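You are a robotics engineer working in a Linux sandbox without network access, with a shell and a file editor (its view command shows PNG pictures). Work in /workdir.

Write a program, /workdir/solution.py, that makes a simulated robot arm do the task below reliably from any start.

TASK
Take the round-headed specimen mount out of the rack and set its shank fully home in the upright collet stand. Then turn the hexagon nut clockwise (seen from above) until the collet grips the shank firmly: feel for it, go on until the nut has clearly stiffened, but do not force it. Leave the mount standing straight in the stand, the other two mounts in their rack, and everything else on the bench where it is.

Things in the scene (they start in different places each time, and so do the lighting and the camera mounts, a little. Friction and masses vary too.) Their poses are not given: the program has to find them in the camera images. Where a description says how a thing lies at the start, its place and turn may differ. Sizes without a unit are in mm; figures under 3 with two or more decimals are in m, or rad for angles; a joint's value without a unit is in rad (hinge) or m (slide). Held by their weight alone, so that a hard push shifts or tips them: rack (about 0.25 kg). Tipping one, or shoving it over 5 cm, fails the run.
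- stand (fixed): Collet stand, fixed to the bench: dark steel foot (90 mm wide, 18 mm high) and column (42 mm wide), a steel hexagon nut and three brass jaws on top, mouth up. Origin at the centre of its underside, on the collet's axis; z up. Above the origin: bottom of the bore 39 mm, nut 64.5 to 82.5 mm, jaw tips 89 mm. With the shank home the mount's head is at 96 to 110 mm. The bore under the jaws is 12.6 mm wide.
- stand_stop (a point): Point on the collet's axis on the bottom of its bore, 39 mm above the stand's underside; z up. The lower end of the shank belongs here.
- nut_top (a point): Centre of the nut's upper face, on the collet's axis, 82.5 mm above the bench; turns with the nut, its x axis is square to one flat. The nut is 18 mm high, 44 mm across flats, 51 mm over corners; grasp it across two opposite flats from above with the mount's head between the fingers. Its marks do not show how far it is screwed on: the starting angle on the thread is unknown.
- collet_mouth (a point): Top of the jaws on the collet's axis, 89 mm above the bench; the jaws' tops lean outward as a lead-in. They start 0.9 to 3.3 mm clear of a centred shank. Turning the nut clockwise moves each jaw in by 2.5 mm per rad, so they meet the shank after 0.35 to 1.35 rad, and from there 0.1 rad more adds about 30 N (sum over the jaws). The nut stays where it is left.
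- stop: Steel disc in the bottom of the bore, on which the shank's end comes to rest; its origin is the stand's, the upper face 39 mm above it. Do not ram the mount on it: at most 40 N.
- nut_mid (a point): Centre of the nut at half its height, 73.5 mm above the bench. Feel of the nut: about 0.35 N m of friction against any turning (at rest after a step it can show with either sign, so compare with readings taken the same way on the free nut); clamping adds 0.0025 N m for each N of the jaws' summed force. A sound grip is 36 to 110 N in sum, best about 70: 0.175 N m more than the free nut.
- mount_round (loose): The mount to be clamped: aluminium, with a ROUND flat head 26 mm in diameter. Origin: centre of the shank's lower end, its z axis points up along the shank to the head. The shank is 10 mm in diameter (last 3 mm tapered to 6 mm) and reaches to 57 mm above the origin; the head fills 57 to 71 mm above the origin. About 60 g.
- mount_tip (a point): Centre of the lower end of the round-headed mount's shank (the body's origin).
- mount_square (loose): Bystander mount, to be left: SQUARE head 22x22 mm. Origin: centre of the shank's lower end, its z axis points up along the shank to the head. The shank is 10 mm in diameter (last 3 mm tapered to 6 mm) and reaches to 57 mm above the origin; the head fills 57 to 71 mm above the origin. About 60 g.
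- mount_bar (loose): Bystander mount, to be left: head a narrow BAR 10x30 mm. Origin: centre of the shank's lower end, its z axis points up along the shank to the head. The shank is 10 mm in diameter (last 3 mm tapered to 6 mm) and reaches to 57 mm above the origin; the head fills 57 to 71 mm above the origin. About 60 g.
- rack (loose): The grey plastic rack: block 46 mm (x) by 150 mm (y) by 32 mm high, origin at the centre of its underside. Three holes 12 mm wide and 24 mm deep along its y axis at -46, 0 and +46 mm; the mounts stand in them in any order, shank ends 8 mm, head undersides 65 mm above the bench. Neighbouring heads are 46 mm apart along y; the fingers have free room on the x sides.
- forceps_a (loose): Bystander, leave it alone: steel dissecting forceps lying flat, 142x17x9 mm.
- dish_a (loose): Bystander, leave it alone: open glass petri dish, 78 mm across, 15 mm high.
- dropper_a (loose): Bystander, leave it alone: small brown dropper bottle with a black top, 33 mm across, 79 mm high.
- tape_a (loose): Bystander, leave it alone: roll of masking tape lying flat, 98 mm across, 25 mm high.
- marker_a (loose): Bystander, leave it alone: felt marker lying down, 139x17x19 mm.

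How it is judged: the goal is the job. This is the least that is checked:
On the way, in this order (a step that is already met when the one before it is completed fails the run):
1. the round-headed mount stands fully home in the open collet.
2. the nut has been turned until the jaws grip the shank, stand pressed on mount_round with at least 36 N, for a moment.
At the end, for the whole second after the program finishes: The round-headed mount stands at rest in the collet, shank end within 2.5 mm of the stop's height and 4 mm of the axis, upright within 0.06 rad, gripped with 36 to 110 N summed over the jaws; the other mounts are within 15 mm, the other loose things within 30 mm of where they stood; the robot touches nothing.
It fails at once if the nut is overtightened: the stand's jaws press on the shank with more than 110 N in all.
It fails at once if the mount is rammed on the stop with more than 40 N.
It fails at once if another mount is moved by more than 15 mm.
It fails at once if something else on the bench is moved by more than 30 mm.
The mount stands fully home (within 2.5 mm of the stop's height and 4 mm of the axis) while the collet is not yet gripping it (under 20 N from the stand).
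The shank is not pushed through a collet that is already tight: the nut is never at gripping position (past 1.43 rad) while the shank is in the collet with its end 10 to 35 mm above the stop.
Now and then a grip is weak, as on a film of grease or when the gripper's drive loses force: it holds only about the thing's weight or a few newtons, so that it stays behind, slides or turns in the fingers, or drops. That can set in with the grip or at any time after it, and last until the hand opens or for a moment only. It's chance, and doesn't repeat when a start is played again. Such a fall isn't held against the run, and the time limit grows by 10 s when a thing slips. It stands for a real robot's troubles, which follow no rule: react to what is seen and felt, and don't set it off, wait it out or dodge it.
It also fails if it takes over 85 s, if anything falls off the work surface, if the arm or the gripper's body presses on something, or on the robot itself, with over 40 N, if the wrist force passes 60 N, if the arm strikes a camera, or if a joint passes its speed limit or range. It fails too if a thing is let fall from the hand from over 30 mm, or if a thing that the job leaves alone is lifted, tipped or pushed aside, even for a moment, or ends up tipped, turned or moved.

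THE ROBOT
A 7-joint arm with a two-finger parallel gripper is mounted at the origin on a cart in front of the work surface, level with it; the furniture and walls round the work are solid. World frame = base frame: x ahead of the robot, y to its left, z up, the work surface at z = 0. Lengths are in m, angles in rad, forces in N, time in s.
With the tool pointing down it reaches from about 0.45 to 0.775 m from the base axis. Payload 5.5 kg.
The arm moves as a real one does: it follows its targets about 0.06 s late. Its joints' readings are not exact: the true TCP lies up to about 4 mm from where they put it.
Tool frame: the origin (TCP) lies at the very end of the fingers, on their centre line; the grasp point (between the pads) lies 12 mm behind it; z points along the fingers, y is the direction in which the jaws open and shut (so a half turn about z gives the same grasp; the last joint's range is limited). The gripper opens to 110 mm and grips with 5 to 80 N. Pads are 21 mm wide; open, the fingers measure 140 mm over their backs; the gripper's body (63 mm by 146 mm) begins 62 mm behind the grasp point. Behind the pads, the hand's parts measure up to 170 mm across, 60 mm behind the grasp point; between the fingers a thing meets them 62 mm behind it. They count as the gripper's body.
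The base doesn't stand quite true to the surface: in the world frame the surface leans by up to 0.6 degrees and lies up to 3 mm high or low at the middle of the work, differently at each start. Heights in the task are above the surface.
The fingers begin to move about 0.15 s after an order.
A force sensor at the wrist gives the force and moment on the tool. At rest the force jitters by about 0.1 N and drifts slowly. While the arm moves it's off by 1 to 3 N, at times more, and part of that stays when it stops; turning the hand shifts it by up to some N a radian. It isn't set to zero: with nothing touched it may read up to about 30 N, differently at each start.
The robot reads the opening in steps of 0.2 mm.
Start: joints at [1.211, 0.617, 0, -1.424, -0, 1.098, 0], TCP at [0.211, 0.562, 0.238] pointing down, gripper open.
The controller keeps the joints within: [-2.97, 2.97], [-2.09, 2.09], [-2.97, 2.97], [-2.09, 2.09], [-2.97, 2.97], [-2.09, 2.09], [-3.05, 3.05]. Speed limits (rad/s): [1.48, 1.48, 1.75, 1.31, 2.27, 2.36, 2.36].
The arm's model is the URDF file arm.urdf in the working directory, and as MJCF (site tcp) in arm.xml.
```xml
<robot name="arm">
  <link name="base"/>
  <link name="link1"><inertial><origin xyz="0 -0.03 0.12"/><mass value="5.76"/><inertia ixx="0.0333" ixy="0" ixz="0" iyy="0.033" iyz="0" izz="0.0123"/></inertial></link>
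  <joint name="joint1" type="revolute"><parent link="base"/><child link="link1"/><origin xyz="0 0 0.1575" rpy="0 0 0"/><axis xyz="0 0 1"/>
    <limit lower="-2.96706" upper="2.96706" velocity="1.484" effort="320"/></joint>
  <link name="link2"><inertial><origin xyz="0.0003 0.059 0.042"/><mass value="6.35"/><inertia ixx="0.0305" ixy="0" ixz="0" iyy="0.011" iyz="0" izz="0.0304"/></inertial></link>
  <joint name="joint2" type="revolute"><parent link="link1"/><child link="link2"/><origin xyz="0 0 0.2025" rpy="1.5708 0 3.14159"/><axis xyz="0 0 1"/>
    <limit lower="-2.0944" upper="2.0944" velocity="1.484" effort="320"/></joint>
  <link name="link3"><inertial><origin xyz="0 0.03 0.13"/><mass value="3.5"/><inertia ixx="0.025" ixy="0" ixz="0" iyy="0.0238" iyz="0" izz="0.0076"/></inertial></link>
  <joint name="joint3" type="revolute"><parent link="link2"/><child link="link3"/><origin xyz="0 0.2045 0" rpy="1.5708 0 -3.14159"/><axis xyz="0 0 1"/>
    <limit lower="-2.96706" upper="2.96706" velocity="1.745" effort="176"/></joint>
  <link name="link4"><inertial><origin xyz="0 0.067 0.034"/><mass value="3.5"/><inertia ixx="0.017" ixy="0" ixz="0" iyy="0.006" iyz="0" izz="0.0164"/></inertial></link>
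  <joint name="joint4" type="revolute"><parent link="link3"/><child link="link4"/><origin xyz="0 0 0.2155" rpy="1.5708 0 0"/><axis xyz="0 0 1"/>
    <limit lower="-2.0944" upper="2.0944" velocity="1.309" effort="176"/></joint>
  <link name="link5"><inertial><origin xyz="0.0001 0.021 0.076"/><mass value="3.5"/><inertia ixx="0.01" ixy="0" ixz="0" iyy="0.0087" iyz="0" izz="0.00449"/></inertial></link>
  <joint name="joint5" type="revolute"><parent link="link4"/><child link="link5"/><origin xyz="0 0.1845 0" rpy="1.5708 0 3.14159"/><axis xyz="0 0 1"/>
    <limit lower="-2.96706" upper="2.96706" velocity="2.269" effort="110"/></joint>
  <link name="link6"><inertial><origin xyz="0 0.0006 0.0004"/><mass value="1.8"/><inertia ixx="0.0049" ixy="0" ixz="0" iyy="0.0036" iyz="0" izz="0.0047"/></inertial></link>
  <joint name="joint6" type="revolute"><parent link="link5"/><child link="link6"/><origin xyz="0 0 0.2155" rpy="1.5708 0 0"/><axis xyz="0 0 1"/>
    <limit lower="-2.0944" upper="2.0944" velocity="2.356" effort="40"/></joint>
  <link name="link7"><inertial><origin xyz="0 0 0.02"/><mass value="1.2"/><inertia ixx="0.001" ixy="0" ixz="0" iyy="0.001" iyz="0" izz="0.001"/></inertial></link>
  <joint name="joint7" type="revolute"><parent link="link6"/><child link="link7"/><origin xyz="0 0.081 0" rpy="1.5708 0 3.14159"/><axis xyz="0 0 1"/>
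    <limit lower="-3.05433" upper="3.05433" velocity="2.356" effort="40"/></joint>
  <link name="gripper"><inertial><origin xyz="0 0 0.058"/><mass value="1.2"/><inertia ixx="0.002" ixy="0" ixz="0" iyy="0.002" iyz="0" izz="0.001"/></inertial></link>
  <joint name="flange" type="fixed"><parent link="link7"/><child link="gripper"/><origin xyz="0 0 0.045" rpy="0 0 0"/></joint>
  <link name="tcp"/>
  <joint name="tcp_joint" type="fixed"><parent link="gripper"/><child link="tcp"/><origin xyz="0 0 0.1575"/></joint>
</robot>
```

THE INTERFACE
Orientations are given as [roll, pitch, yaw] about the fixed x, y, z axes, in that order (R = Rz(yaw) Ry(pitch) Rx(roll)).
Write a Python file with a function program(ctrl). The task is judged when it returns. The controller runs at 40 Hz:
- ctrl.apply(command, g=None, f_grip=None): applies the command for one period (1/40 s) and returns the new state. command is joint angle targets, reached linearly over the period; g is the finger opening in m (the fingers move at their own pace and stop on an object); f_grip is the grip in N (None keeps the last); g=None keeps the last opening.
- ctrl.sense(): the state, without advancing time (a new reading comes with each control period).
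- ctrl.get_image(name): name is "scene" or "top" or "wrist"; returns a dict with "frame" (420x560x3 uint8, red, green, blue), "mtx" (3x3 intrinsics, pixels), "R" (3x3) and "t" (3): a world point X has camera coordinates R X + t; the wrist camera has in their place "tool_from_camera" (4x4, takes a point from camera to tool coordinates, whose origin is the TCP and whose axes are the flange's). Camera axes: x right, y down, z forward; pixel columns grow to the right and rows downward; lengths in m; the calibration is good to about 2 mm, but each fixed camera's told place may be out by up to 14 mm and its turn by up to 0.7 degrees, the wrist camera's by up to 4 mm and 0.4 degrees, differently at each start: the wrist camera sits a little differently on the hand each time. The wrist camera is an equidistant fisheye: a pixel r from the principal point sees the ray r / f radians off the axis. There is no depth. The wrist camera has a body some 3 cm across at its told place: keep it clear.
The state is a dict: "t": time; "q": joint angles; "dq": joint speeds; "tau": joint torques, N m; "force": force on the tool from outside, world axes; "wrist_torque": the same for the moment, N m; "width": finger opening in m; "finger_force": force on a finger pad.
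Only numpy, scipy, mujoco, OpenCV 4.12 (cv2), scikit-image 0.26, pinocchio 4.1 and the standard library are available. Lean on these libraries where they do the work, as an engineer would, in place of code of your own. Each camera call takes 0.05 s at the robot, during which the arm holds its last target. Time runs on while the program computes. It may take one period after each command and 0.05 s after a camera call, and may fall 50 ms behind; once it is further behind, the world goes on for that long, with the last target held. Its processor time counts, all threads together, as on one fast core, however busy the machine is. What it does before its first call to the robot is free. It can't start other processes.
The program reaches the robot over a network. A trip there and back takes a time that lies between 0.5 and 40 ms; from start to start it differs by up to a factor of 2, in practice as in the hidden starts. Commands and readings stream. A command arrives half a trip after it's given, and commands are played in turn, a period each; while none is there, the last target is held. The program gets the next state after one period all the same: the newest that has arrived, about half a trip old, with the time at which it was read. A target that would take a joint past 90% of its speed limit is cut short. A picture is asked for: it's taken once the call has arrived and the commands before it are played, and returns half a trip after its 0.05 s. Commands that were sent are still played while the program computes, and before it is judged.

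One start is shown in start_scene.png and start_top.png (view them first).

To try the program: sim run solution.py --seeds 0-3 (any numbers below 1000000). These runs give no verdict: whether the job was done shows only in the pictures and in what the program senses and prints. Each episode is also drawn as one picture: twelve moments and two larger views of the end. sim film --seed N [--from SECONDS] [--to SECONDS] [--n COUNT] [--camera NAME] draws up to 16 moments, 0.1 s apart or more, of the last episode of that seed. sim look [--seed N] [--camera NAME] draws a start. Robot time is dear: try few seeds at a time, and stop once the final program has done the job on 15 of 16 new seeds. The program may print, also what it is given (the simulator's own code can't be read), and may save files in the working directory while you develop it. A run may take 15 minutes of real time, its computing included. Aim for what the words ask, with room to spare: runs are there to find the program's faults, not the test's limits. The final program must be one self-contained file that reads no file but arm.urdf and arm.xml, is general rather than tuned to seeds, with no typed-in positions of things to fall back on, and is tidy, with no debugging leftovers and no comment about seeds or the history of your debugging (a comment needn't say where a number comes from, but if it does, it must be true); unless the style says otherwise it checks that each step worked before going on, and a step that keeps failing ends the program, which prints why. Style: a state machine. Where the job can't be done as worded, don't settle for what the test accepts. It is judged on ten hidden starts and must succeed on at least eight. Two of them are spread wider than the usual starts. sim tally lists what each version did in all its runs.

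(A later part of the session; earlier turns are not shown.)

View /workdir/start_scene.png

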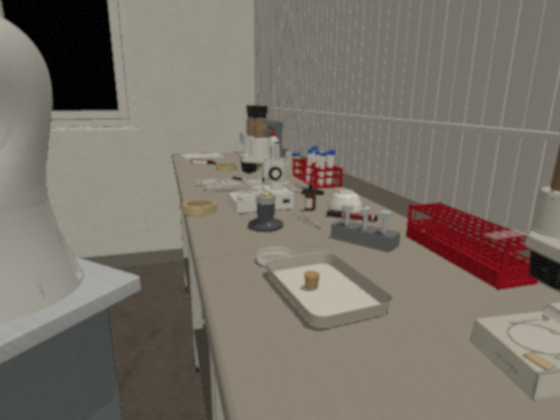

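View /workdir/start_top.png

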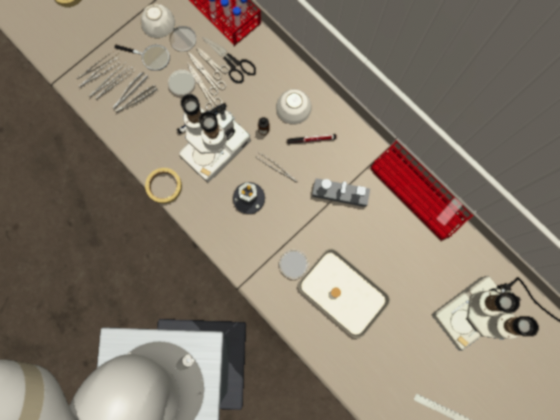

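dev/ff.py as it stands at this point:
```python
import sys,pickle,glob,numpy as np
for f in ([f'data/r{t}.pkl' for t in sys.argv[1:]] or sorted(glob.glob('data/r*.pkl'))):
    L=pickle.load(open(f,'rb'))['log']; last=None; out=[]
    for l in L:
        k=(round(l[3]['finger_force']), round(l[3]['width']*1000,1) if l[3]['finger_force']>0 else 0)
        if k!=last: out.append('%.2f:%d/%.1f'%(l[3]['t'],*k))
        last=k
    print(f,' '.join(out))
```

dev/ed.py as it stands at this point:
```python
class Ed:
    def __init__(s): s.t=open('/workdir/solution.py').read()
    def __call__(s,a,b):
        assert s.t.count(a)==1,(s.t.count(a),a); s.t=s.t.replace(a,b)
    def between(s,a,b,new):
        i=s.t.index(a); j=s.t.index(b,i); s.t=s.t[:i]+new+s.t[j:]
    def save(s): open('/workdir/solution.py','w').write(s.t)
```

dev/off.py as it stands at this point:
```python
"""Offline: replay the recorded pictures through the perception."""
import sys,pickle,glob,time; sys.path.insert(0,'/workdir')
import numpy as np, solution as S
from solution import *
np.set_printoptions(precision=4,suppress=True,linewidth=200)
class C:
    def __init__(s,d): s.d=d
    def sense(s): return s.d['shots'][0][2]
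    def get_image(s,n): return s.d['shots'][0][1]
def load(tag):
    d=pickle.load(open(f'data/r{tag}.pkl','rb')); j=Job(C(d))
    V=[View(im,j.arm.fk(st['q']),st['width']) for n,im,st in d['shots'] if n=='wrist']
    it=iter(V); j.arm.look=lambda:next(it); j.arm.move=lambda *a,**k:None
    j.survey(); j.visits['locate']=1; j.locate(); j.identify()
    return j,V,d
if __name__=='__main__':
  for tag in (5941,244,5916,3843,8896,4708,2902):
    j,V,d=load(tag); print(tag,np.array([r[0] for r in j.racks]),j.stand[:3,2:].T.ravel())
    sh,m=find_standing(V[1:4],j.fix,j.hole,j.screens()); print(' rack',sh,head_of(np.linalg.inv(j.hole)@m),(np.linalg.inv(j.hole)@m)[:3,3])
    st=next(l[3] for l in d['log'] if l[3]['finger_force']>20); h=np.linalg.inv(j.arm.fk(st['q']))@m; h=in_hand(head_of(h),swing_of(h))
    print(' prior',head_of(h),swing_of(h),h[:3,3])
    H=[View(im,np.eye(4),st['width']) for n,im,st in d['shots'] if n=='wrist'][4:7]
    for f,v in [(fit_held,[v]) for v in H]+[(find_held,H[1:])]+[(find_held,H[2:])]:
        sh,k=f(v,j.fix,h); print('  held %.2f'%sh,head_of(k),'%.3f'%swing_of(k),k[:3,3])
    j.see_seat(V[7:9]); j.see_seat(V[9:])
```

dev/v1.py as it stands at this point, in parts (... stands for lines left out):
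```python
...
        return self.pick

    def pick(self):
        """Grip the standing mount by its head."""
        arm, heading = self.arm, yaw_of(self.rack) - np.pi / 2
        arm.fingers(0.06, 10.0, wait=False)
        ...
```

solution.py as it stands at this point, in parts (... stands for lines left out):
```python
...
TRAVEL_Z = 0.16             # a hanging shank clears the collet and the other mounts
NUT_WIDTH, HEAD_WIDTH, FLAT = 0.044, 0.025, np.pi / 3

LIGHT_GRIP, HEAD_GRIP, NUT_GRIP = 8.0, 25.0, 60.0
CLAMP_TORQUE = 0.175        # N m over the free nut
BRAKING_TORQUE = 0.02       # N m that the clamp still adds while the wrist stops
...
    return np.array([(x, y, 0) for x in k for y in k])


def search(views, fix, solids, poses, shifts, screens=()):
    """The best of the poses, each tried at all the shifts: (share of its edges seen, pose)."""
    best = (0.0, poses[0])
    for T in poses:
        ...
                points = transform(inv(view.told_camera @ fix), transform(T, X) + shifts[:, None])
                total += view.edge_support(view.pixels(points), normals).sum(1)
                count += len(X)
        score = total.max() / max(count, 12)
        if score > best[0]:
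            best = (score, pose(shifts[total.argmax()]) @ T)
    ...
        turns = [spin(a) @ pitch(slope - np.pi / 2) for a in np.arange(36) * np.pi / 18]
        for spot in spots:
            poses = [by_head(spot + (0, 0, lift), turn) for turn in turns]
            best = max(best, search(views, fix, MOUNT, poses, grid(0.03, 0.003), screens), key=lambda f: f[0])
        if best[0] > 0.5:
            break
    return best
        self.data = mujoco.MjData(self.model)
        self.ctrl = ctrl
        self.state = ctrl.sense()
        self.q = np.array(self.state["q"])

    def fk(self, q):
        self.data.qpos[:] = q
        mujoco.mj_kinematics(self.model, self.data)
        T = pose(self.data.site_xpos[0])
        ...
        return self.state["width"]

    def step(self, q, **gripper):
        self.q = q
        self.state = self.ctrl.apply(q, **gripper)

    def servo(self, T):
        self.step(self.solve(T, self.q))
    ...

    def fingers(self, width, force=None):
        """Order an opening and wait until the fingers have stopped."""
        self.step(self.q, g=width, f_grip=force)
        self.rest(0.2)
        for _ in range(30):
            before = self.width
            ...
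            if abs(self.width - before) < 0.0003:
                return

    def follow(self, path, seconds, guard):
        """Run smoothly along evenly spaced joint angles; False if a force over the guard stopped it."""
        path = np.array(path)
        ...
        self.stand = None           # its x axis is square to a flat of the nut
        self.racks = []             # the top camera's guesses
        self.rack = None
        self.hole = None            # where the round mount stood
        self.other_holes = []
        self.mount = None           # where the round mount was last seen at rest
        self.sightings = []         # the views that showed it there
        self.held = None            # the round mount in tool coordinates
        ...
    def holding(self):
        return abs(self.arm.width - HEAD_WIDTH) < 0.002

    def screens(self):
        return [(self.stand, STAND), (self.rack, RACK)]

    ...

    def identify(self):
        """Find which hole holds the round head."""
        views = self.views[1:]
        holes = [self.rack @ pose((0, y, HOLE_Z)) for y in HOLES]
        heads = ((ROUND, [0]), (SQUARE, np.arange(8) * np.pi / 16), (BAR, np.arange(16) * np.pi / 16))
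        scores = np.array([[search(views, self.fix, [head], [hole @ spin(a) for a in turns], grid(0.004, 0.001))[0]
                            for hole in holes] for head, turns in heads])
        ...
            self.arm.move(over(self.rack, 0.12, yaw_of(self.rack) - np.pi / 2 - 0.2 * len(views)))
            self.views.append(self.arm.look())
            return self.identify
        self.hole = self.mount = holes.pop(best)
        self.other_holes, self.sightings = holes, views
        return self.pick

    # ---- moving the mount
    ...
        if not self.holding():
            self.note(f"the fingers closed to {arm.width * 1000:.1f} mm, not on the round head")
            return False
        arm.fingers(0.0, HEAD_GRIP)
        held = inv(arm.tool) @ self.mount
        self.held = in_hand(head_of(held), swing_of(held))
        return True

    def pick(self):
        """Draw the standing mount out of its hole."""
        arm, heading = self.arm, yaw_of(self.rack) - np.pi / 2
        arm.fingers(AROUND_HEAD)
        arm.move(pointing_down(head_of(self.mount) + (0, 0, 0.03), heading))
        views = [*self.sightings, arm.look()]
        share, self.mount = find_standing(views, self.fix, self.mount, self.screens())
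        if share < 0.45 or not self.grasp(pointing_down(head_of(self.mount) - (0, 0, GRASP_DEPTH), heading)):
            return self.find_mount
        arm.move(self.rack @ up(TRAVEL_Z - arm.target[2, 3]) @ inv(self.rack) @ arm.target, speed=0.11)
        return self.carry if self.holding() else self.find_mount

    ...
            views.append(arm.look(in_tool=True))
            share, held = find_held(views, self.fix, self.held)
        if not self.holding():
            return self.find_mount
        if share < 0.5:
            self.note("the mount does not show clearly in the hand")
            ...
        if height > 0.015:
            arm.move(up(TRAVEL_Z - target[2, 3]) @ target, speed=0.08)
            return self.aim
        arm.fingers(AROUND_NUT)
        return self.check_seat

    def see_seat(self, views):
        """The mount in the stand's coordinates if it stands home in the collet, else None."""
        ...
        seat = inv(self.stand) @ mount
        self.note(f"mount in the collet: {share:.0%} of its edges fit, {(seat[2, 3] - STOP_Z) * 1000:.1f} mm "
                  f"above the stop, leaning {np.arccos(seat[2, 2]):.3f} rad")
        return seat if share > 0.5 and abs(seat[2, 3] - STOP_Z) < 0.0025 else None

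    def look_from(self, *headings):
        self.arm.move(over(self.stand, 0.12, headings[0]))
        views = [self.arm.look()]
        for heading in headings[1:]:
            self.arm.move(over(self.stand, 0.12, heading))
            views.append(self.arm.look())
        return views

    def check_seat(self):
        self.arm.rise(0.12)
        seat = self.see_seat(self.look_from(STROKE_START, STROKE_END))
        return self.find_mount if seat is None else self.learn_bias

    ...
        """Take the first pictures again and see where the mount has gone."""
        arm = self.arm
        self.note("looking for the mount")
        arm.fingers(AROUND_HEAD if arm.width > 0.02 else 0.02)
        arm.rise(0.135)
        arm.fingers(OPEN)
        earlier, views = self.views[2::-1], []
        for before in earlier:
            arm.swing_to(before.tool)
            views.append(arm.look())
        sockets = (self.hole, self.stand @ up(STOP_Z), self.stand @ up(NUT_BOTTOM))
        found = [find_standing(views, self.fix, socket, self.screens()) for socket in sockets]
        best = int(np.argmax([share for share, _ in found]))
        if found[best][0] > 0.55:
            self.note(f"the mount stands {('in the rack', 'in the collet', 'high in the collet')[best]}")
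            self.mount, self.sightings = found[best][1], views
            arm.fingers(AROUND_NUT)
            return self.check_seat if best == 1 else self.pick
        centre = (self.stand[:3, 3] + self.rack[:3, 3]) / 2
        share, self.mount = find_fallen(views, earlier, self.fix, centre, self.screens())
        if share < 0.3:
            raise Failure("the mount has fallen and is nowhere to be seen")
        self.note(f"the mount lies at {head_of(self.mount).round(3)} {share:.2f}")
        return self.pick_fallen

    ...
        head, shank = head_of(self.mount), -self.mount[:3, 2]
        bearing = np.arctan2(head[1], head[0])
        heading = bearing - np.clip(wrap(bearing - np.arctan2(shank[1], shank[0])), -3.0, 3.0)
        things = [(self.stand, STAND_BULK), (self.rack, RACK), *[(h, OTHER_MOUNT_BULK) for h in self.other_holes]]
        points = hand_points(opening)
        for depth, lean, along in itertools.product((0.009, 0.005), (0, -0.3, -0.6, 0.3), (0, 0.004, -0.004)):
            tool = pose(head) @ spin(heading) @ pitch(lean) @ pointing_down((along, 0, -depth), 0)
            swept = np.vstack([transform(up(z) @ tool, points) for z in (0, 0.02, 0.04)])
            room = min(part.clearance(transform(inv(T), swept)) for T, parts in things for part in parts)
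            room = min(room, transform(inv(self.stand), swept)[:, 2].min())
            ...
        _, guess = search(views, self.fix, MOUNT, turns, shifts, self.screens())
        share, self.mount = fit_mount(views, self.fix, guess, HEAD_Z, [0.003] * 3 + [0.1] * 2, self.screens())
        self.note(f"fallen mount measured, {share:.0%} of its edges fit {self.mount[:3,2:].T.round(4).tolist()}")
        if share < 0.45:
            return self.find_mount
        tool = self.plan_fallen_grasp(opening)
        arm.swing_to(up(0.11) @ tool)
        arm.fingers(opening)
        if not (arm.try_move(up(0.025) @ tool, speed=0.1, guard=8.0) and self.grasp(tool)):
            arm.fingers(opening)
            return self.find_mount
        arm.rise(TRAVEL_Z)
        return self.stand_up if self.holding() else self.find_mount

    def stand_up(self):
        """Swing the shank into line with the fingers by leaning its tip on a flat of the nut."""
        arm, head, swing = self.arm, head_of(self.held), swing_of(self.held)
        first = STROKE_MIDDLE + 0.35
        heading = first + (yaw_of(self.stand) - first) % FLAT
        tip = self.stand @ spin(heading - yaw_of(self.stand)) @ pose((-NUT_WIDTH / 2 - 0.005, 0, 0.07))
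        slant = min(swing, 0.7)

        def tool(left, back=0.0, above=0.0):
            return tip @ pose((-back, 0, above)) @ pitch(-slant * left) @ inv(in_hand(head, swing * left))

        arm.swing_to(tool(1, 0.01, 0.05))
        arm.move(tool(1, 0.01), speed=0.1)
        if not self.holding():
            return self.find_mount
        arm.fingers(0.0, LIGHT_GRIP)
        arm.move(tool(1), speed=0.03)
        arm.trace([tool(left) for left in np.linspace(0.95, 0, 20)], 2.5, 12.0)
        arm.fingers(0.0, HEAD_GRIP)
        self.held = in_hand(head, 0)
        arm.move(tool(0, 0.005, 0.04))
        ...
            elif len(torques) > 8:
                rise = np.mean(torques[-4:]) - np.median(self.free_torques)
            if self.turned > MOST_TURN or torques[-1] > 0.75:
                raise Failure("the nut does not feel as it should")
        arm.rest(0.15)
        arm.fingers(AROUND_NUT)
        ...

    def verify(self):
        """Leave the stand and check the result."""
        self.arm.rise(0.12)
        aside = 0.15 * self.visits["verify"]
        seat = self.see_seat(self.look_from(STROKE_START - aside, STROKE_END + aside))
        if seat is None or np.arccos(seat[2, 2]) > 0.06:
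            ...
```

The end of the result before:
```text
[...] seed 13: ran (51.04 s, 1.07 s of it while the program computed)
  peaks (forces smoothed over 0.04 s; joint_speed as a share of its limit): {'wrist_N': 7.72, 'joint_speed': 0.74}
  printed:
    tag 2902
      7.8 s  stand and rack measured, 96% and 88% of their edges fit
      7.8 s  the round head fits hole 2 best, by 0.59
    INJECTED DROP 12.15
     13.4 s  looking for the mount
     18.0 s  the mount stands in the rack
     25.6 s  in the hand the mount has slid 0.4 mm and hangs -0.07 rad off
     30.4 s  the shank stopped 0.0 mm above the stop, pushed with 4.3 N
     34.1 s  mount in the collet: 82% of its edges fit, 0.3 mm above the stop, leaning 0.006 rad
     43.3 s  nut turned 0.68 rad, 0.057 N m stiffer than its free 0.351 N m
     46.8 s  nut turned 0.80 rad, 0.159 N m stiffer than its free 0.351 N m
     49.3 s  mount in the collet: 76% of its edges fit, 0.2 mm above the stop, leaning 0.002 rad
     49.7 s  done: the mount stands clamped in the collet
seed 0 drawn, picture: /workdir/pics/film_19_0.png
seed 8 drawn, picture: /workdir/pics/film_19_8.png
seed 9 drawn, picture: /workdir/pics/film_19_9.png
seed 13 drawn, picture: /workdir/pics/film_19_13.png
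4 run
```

```bash
cd /workdir; python dev/ff.py 5916 5941; python dev/plot.py 5916 15 30; python -c "
import cv2; a=cv2.imread('pics/shots.png'); cv2.imwrite('pics/s1.png',a[420:1680])"; python dev/plot.py 244 10 30;  python -c "
import cv2; a=cv2.imread('pics/shots.png'); cv2.imwrite('pics/s2.png',a[420:1260])"; sim film --seed 0 --from 23 --to 38 --n 16
```

View /workdir/pics/s1.png

View /workdir/pics/s2.png

```text
data/r5916.pkl 0.33:0/0.0 10.39:8/24.6 10.52:25/24.4 11.54:0/0.0 21.39:8/24.9 21.52:25/24.4 21.57:19/24.4 21.59:8/24.6 21.62:4/24.9 21.64:3/24.9 22.19:3/24.6 22.24:0/0.0 32.33:8/24.6 32.45:25/24.4 39.94:0/0.0 48.12:8/44.0 48.25:60/43.8 52.08:0/0.0 54.23:8/44.0 54.35:60/43.8 55.75:0/0.0
data/r5941.pkl 0.39:0/0.0 10.83:8/24.6 10.96:25/24.4 13.13:0/0.0 28.43:8/24.6 28.52:25/24.4 32.85:8/24.6 36.25:25/24.4 42.53:0/0.0 50.12:8/44.0 50.25:60/43.8 56.77:0/0.0 58.92:8/44.0 59.05:60/43.8 60.85:0/0.0
picture: /workdir/pics/part_0_0.png
```

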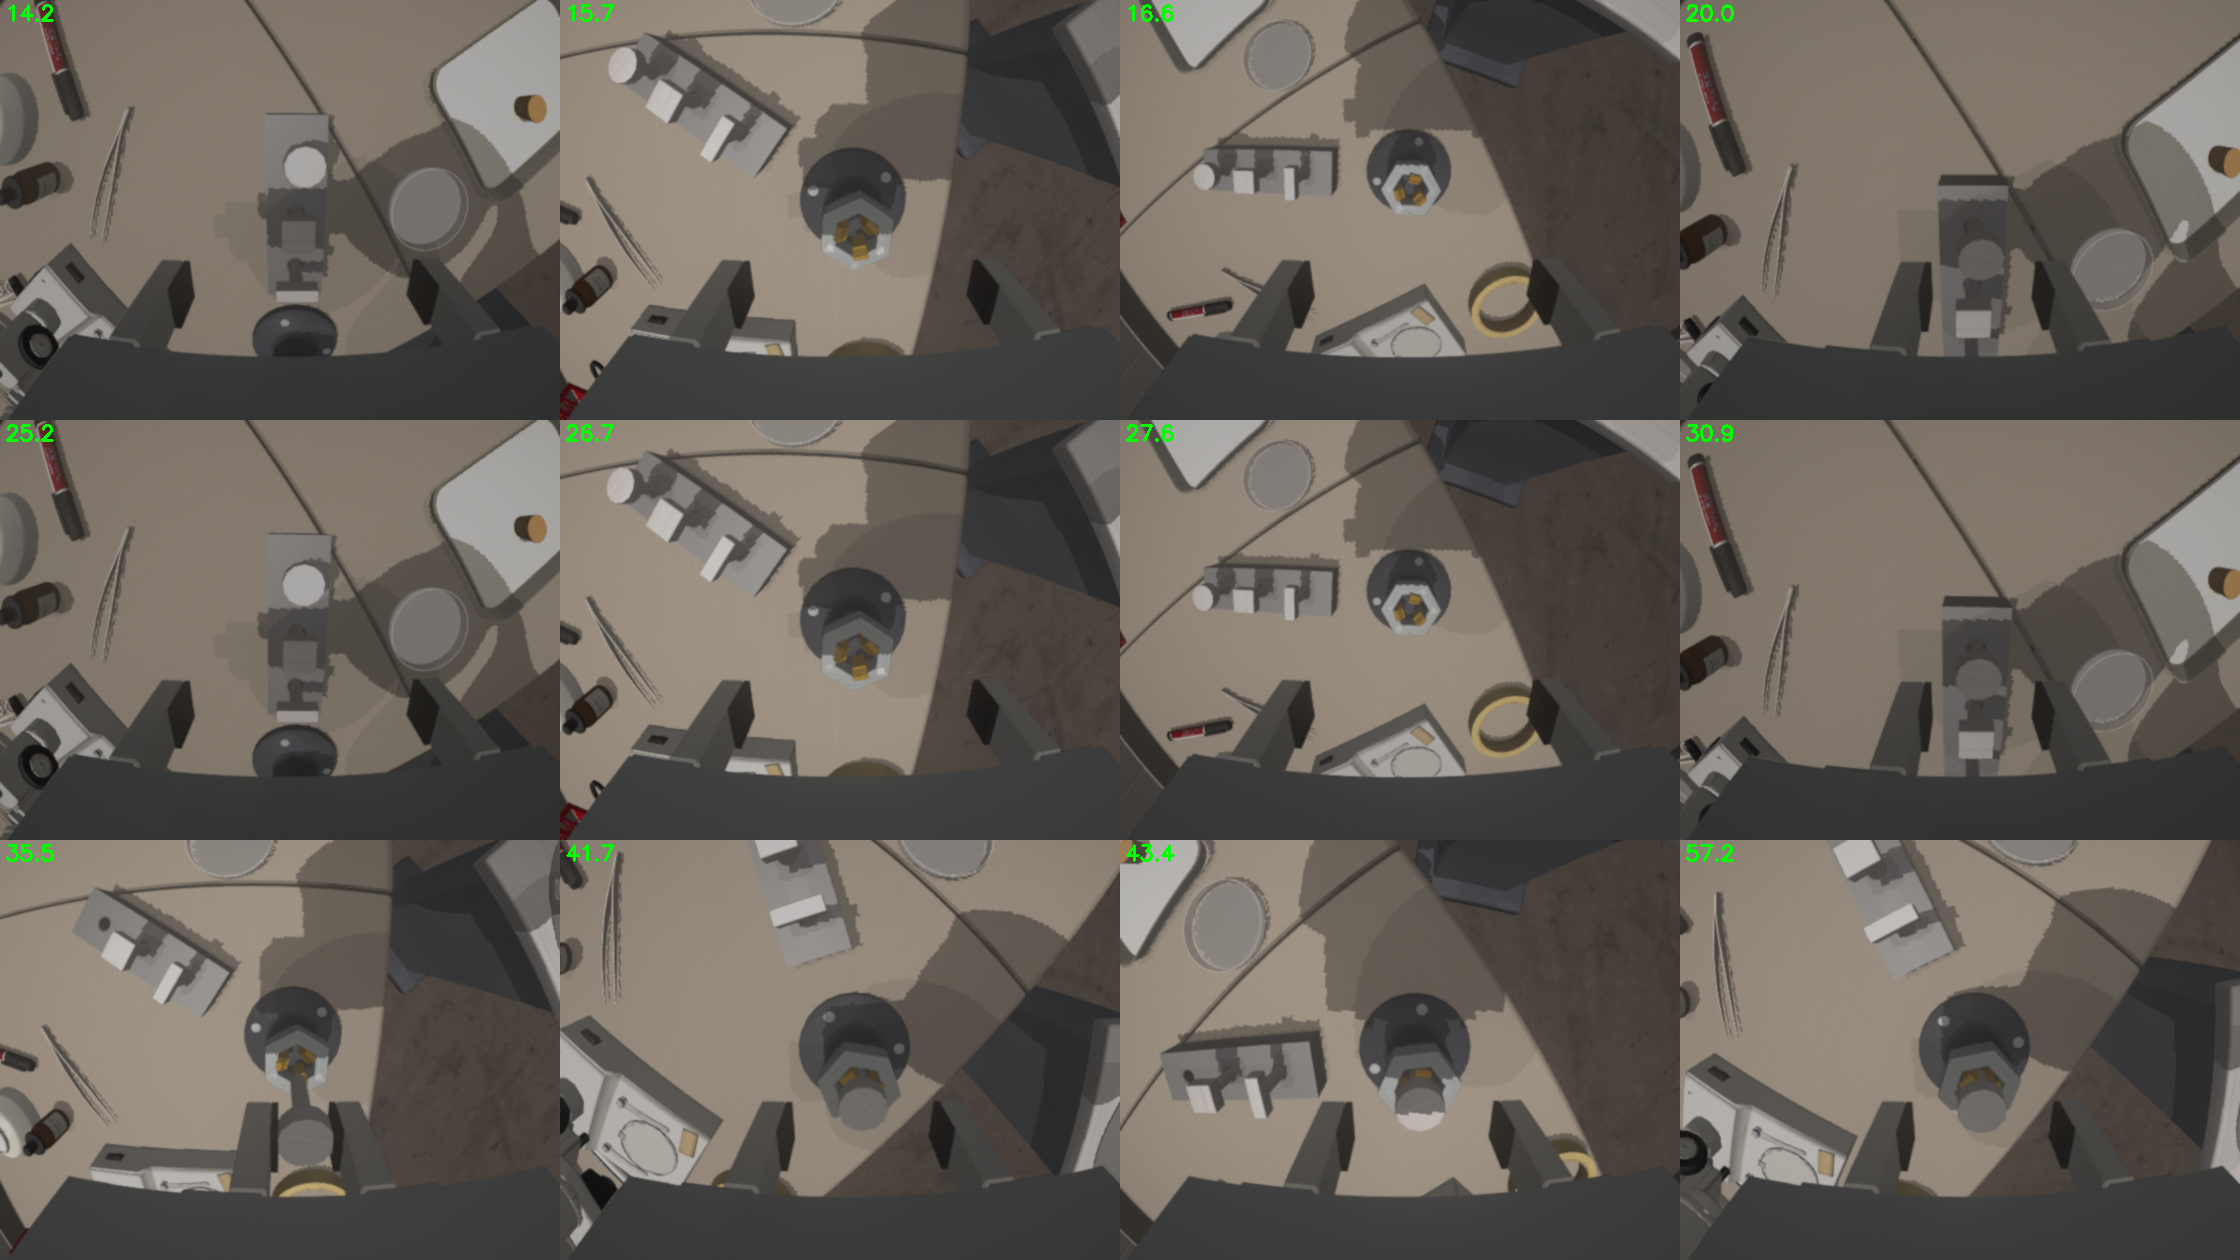

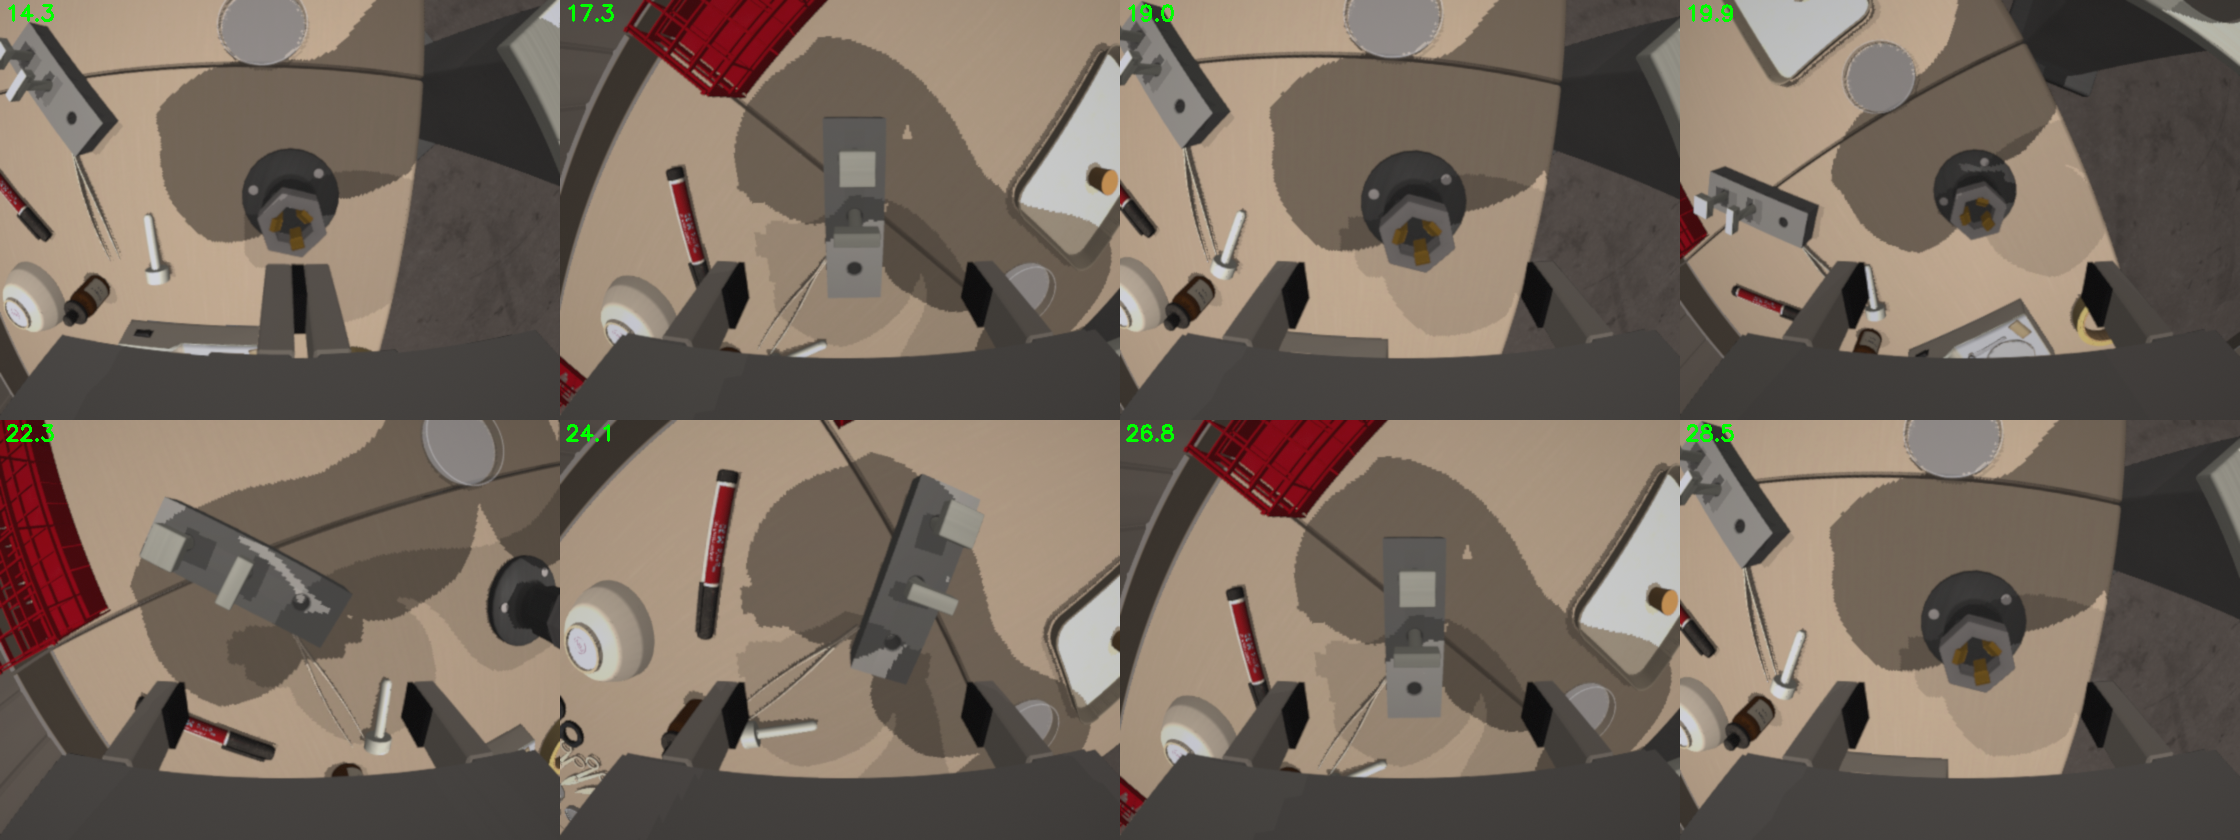

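View /workdir/pics/part_0_0.png

```bash
cd /workdir; python - <<'E'
import sys; sys.path.insert(0,'dev')
from ed import Ed
r=Ed()
r('''def search(views, fix, solids, poses, shifts, screens=()):
    """The best of the poses, each tried at all the shifts: (share of its edges seen, pose)."""''',
'''def search(views, fix, solids, poses, shifts, screens=(), fewest=12):
    """The best of the poses, each tried at all the shifts: (share of its edges seen, pose).

    A pose that shows fewer edge points than the fewest is marked down for those it lacks.
    """''')
r('total.max() / max(count, 12)','total.max() / max(count, fewest)')
r('''            best = max(best, search(views, fix, MOUNT, poses, grid(0.03, 0.003), screens), key=lambda f: f[0])
''','''            found = search(views, fix, MOUNT, poses, grid(0.03, 0.003), screens, fewest=120)
            best = max(best, found, key=lambda f: f[0])
''')
r('LIGHT_GRIP, HEAD_GRIP, NUT_GRIP = 8.0, 25.0, 60.0','LIGHT_GRIP, HEAD_GRIP, NUT_GRIP, HARDEST_GRIP = 8.0, 25.0, 60.0, 80.0')
r('''        self.q = np.array(self.state["q"])
''','''        self.q = np.array(self.state["q"])
        self.least_grip = 0.0       # a finger force below this means the grip has given way
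        self.grip_gave = False
''')
r('''        self.q = q
        self.state = self.ctrl.apply(q, **gripper)
''','''        """One control period; squeezes harder if the grip is felt to give way."""
        if self.least_grip and self.state["finger_force"] < self.least_grip:
            gripper, self.least_grip, self.grip_gave = {"f_grip": HARDEST_GRIP}, 0.0, True
        self.q = q
        self.state = self.ctrl.apply(q, **gripper)
''')
r('''        self.step(self.q, g=width, f_grip=force)
''','''        self.least_grip, self.grip_gave = 0.0, False
        self.step(self.q, g=width, f_grip=force)
''')
r('''    def follow(self, path''','''    def hold(self, force):
        """Grip, and watch the grip from now on."""
        self.fingers(0.0, force)
        self.least_grip = 0.7 * force

    def follow(self, path''')
r('''        self.hole = None            # where the round mount stood
        self.other_holes = []
''','''        self.hole = None            # which of the rack's holes the round mount stood in
''')
r('''    def screens(self):''','''    def holes(self):
        return [self.rack @ pose((0, y, HOLE_Z)) for y in HOLES]

    def screens(self):''')
r('''        views = self.views[1:]
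        holes = [self.rack @ pose((0, y, HOLE_Z)) for y in HOLES]
''','''        views, holes = self.views[1:], self.holes()
''')
r('''        self.hole = self.mount = holes.pop(best)
        self.other_holes, self.sightings = holes, views
''','''        self.hole, self.mount, self.sightings = best, holes[best], views
''')
r('''        arm.fingers(0.0, HEAD_GRIP)
        held = inv''','''        arm.hold(HEAD_GRIP)
        if arm.state["finger_force"] < arm.least_grip:
            self.note("the grip feels weak")
            return False
        held = inv''')
r.between('''        if share < 0.45 or not self.grasp(''','''    def carry''','''        if share < 0.45:
            return self.find_mount
        # The closing pads stand a leaning mount up, so they must meet over its tip or they shove the rack.
        tool = over(self.rack, 0, heading)
        head, tip = transform(inv(tool), np.array([head_of(self.mount), self.mount[:3, 3]]))
        if not self.grasp(tool @ pose((head[0], tip[1], head[2] + GRASP_DEPTH))):
            return self.find_mount
        return self.lift

    def lift(self):
        """Draw the mount out of its hole; if the grip gives meanwhile, put it back and grip anew."""
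        arm, low = self.arm, self.arm.target
        high = low @ up(low[2, 3] - TRAVEL_Z)
        arm.move(high, speed=0.11)
        if not self.holding():
            return self.find_mount
        if arm.grip_gave:
            self.note("the grip gave way during the lift")
            if arm.try_move(low @ up(-0.04), speed=0.12, guard=8.0) and arm.try_move(low, speed=0.03, guard=4.0):
                return self.find_mount
            if arm.target[2, 3] < low[2, 3] + 0.018:
                return self.find_mount
            arm.move(high)
        return self.carry

''')
r('''        """Draw the standing mount out of its hole."""''','''        """Grip the standing mount by its head."""''')
r('return seat if share > 0.5 and','return seat if share > 0.45 and')
r('''    def look_from(self, *headings):
        self.arm.move(over(self.stand, 0.12, headings[0]))
        views = [self.arm.look()]
        for heading in headings[1:]:
''','''    def look_from(self, *headings):
        """Rise off the stand and take a picture of it from each heading."""
        self.arm.rise(0.115)
        views = []
        for heading in headings:
''')
r('''        self.arm.rise(0.12)
        seat = self.see_seat(self.look_from(STROKE_START, STROKE_END))
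''','''        aside = 0.15 * (self.visits["check_seat"] - 1)
        seat = self.see_seat(self.look_from(STROKE_START - aside, STROKE_END + aside))
''')
r('''        self.arm.rise(0.12)
        aside = 0.15 * self.visits["verify"]''','''        aside = 0.15 * self.visits["verify"]''')
r('''        arm.fingers(AROUND_HEAD if arm.width > 0.02 else 0.02)
''','''        arm.fingers(min(arm.width + 0.01, AROUND_HEAD))
''')
r('self.views[2::-1], []','self.views[:3], []')
r('''        sockets = (self.hole, self''','''        _, rack = search(views[2:], self.fix, RACK, [self.rack @ spin(a) for a in np.arange(-4, 5) * 0.02],
                         grid(0.012, 0.001))
        (x, y, turn), (share,) = fit(views, lambda x: (self.fix, [(rack @ pose((*x[:2], 0)) @ spin(x[2]), RACK)]),
                                     [0.003, 0.003, 0.03], (3, 2))
        if share > 0.55:
            self.rack = rack @ pose((x, y, 0)) @ spin(turn)
        sockets = (self.holes()[self.hole], self''')
r('''            raise Failure("the mount has fallen and is nowhere to be seen")
''','''            self.note("the mount is nowhere to be seen")
            return self.find_mount
''')
r('''        things = [(self.stand, STAND_BULK), (self.rack, RACK), *[(h, OTHER_MOUNT_BULK) for h in self.other_holes]]
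''','''        things = [(self.stand, STAND_BULK), (self.rack, RACK)]
        things += [(hole, OTHER_MOUNT_BULK) for k, hole in enumerate(self.holes()) if k != self.hole]
''')
r('''        for depth, lean, along in itertools.product((0.009, 0.005), (0, -0.3, -0.6, 0.3), (0, 0.004, -0.004)):
            tool = pose(head) @ spin(heading) @ pitch(lean) @ pointing_down((along, 0, -depth), 0)
''','''        for lean, along in itertools.product((0, -0.3, -0.6, 0.3), (0, 0.004, -0.004)):
            # A shallow grasp keeps the gripper's body above the other things on the bench.
            tool = pose(head) @ spin(heading) @ pitch(lean) @ pointing_down((along, 0, -0.005), 0)
''')
r('''            arm.fingers(opening)
            return self.find_mount
        arm.rise''','''            return self.find_mount
        arm.rise''')
r('''        arm.fingers(0.0, HEAD_GRIP)
        self.held = in_hand(head, 0)''','''        arm.hold(HEAD_GRIP)
        self.held = in_hand(head, 0)''')
r('''                raise Failure("the nut does not feel as it should")''','''                arm.fingers(AROUND_NUT)
                arm.rise(TRAVEL_Z)
                raise Failure(f"the nut reads {torques[-1]:.2f} N m after {self.turned:.2f} rad, unlike a sound grip")''')
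r.save()
E
cat > dev/t4.py <<'E'
import sys; sys.path.insert(0,'dev')
from off import *
for tag,i in ((244,5),(5941,5)):
    j,V,d=load(tag); t=time.time()
    sh,m=find_fallen(V[i:i+3],V[2::-1],j.fix,(j.stand[:3,3]+j.rack[:3,3])/2,j.screens()); print(sh,head_of(m),m[:3,2],time.time()-t)
    print([len(v.outline(j.fix,m,MOUNT,[v.hand,*j.screens()],.004)[0]) for v in V[i:i+3]])
E
OMP_NUM_THREADS=1 OPENBLAS_NUM_THREADS=1 python dev/t4.py
```

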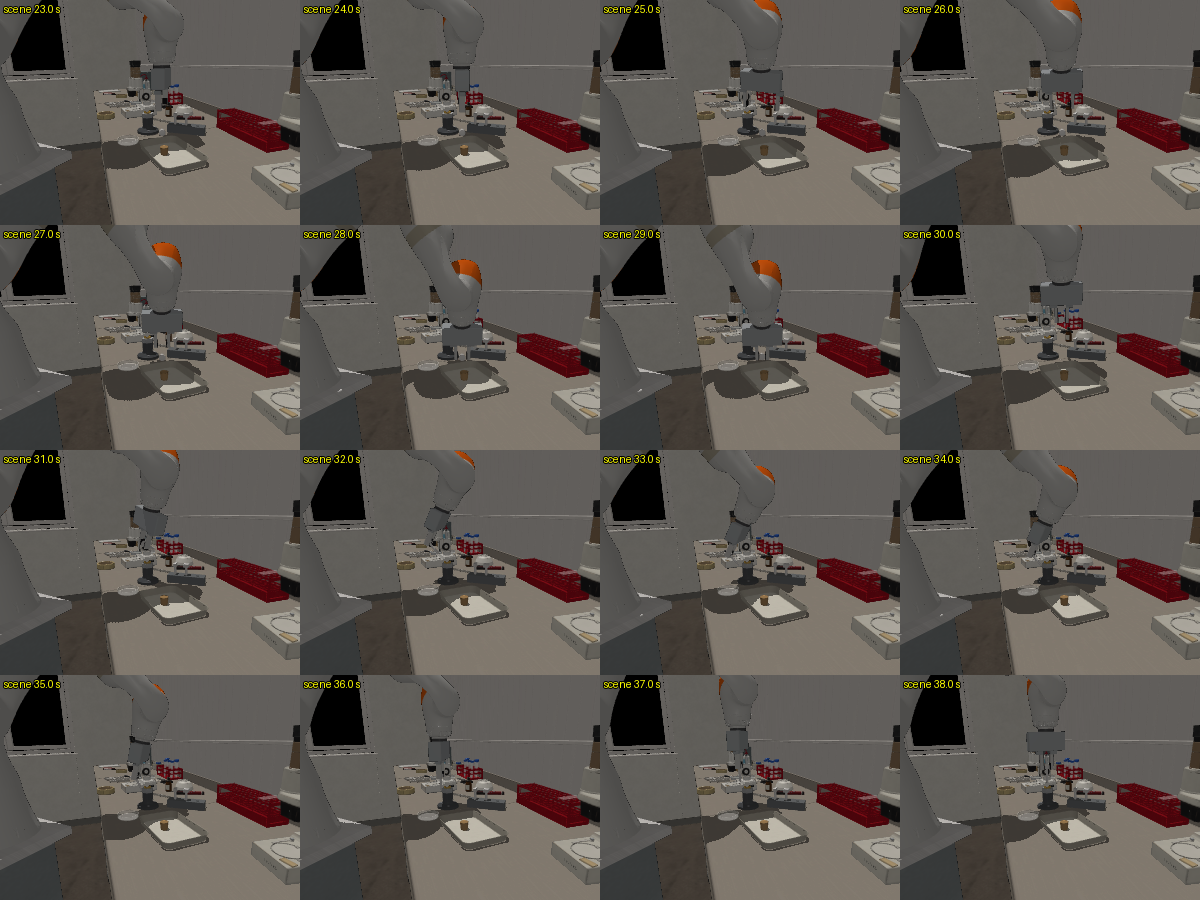

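```text
  0.1 s  stand and rack measured, 96% and 89% of their edges fit
  0.1 s  the round head fits hole 3 best, by 0.75
0.5944920548550012 [ 0.6227 -0.2712  0.0126] [0.9291 0.3382 0.1494] 3.4934654235839844
[49, 82, 64]
  0.1 s  stand and rack measured, 91% and 85% of their edges fit
  0.1 s  the round head fits hole 1 best, by 0.80
0.6389850279481238 [ 0.4162 -0.3751  0.0151] [-0.8563 -0.4944  0.1494] 3.858769416809082
[75, 76, 76]
```

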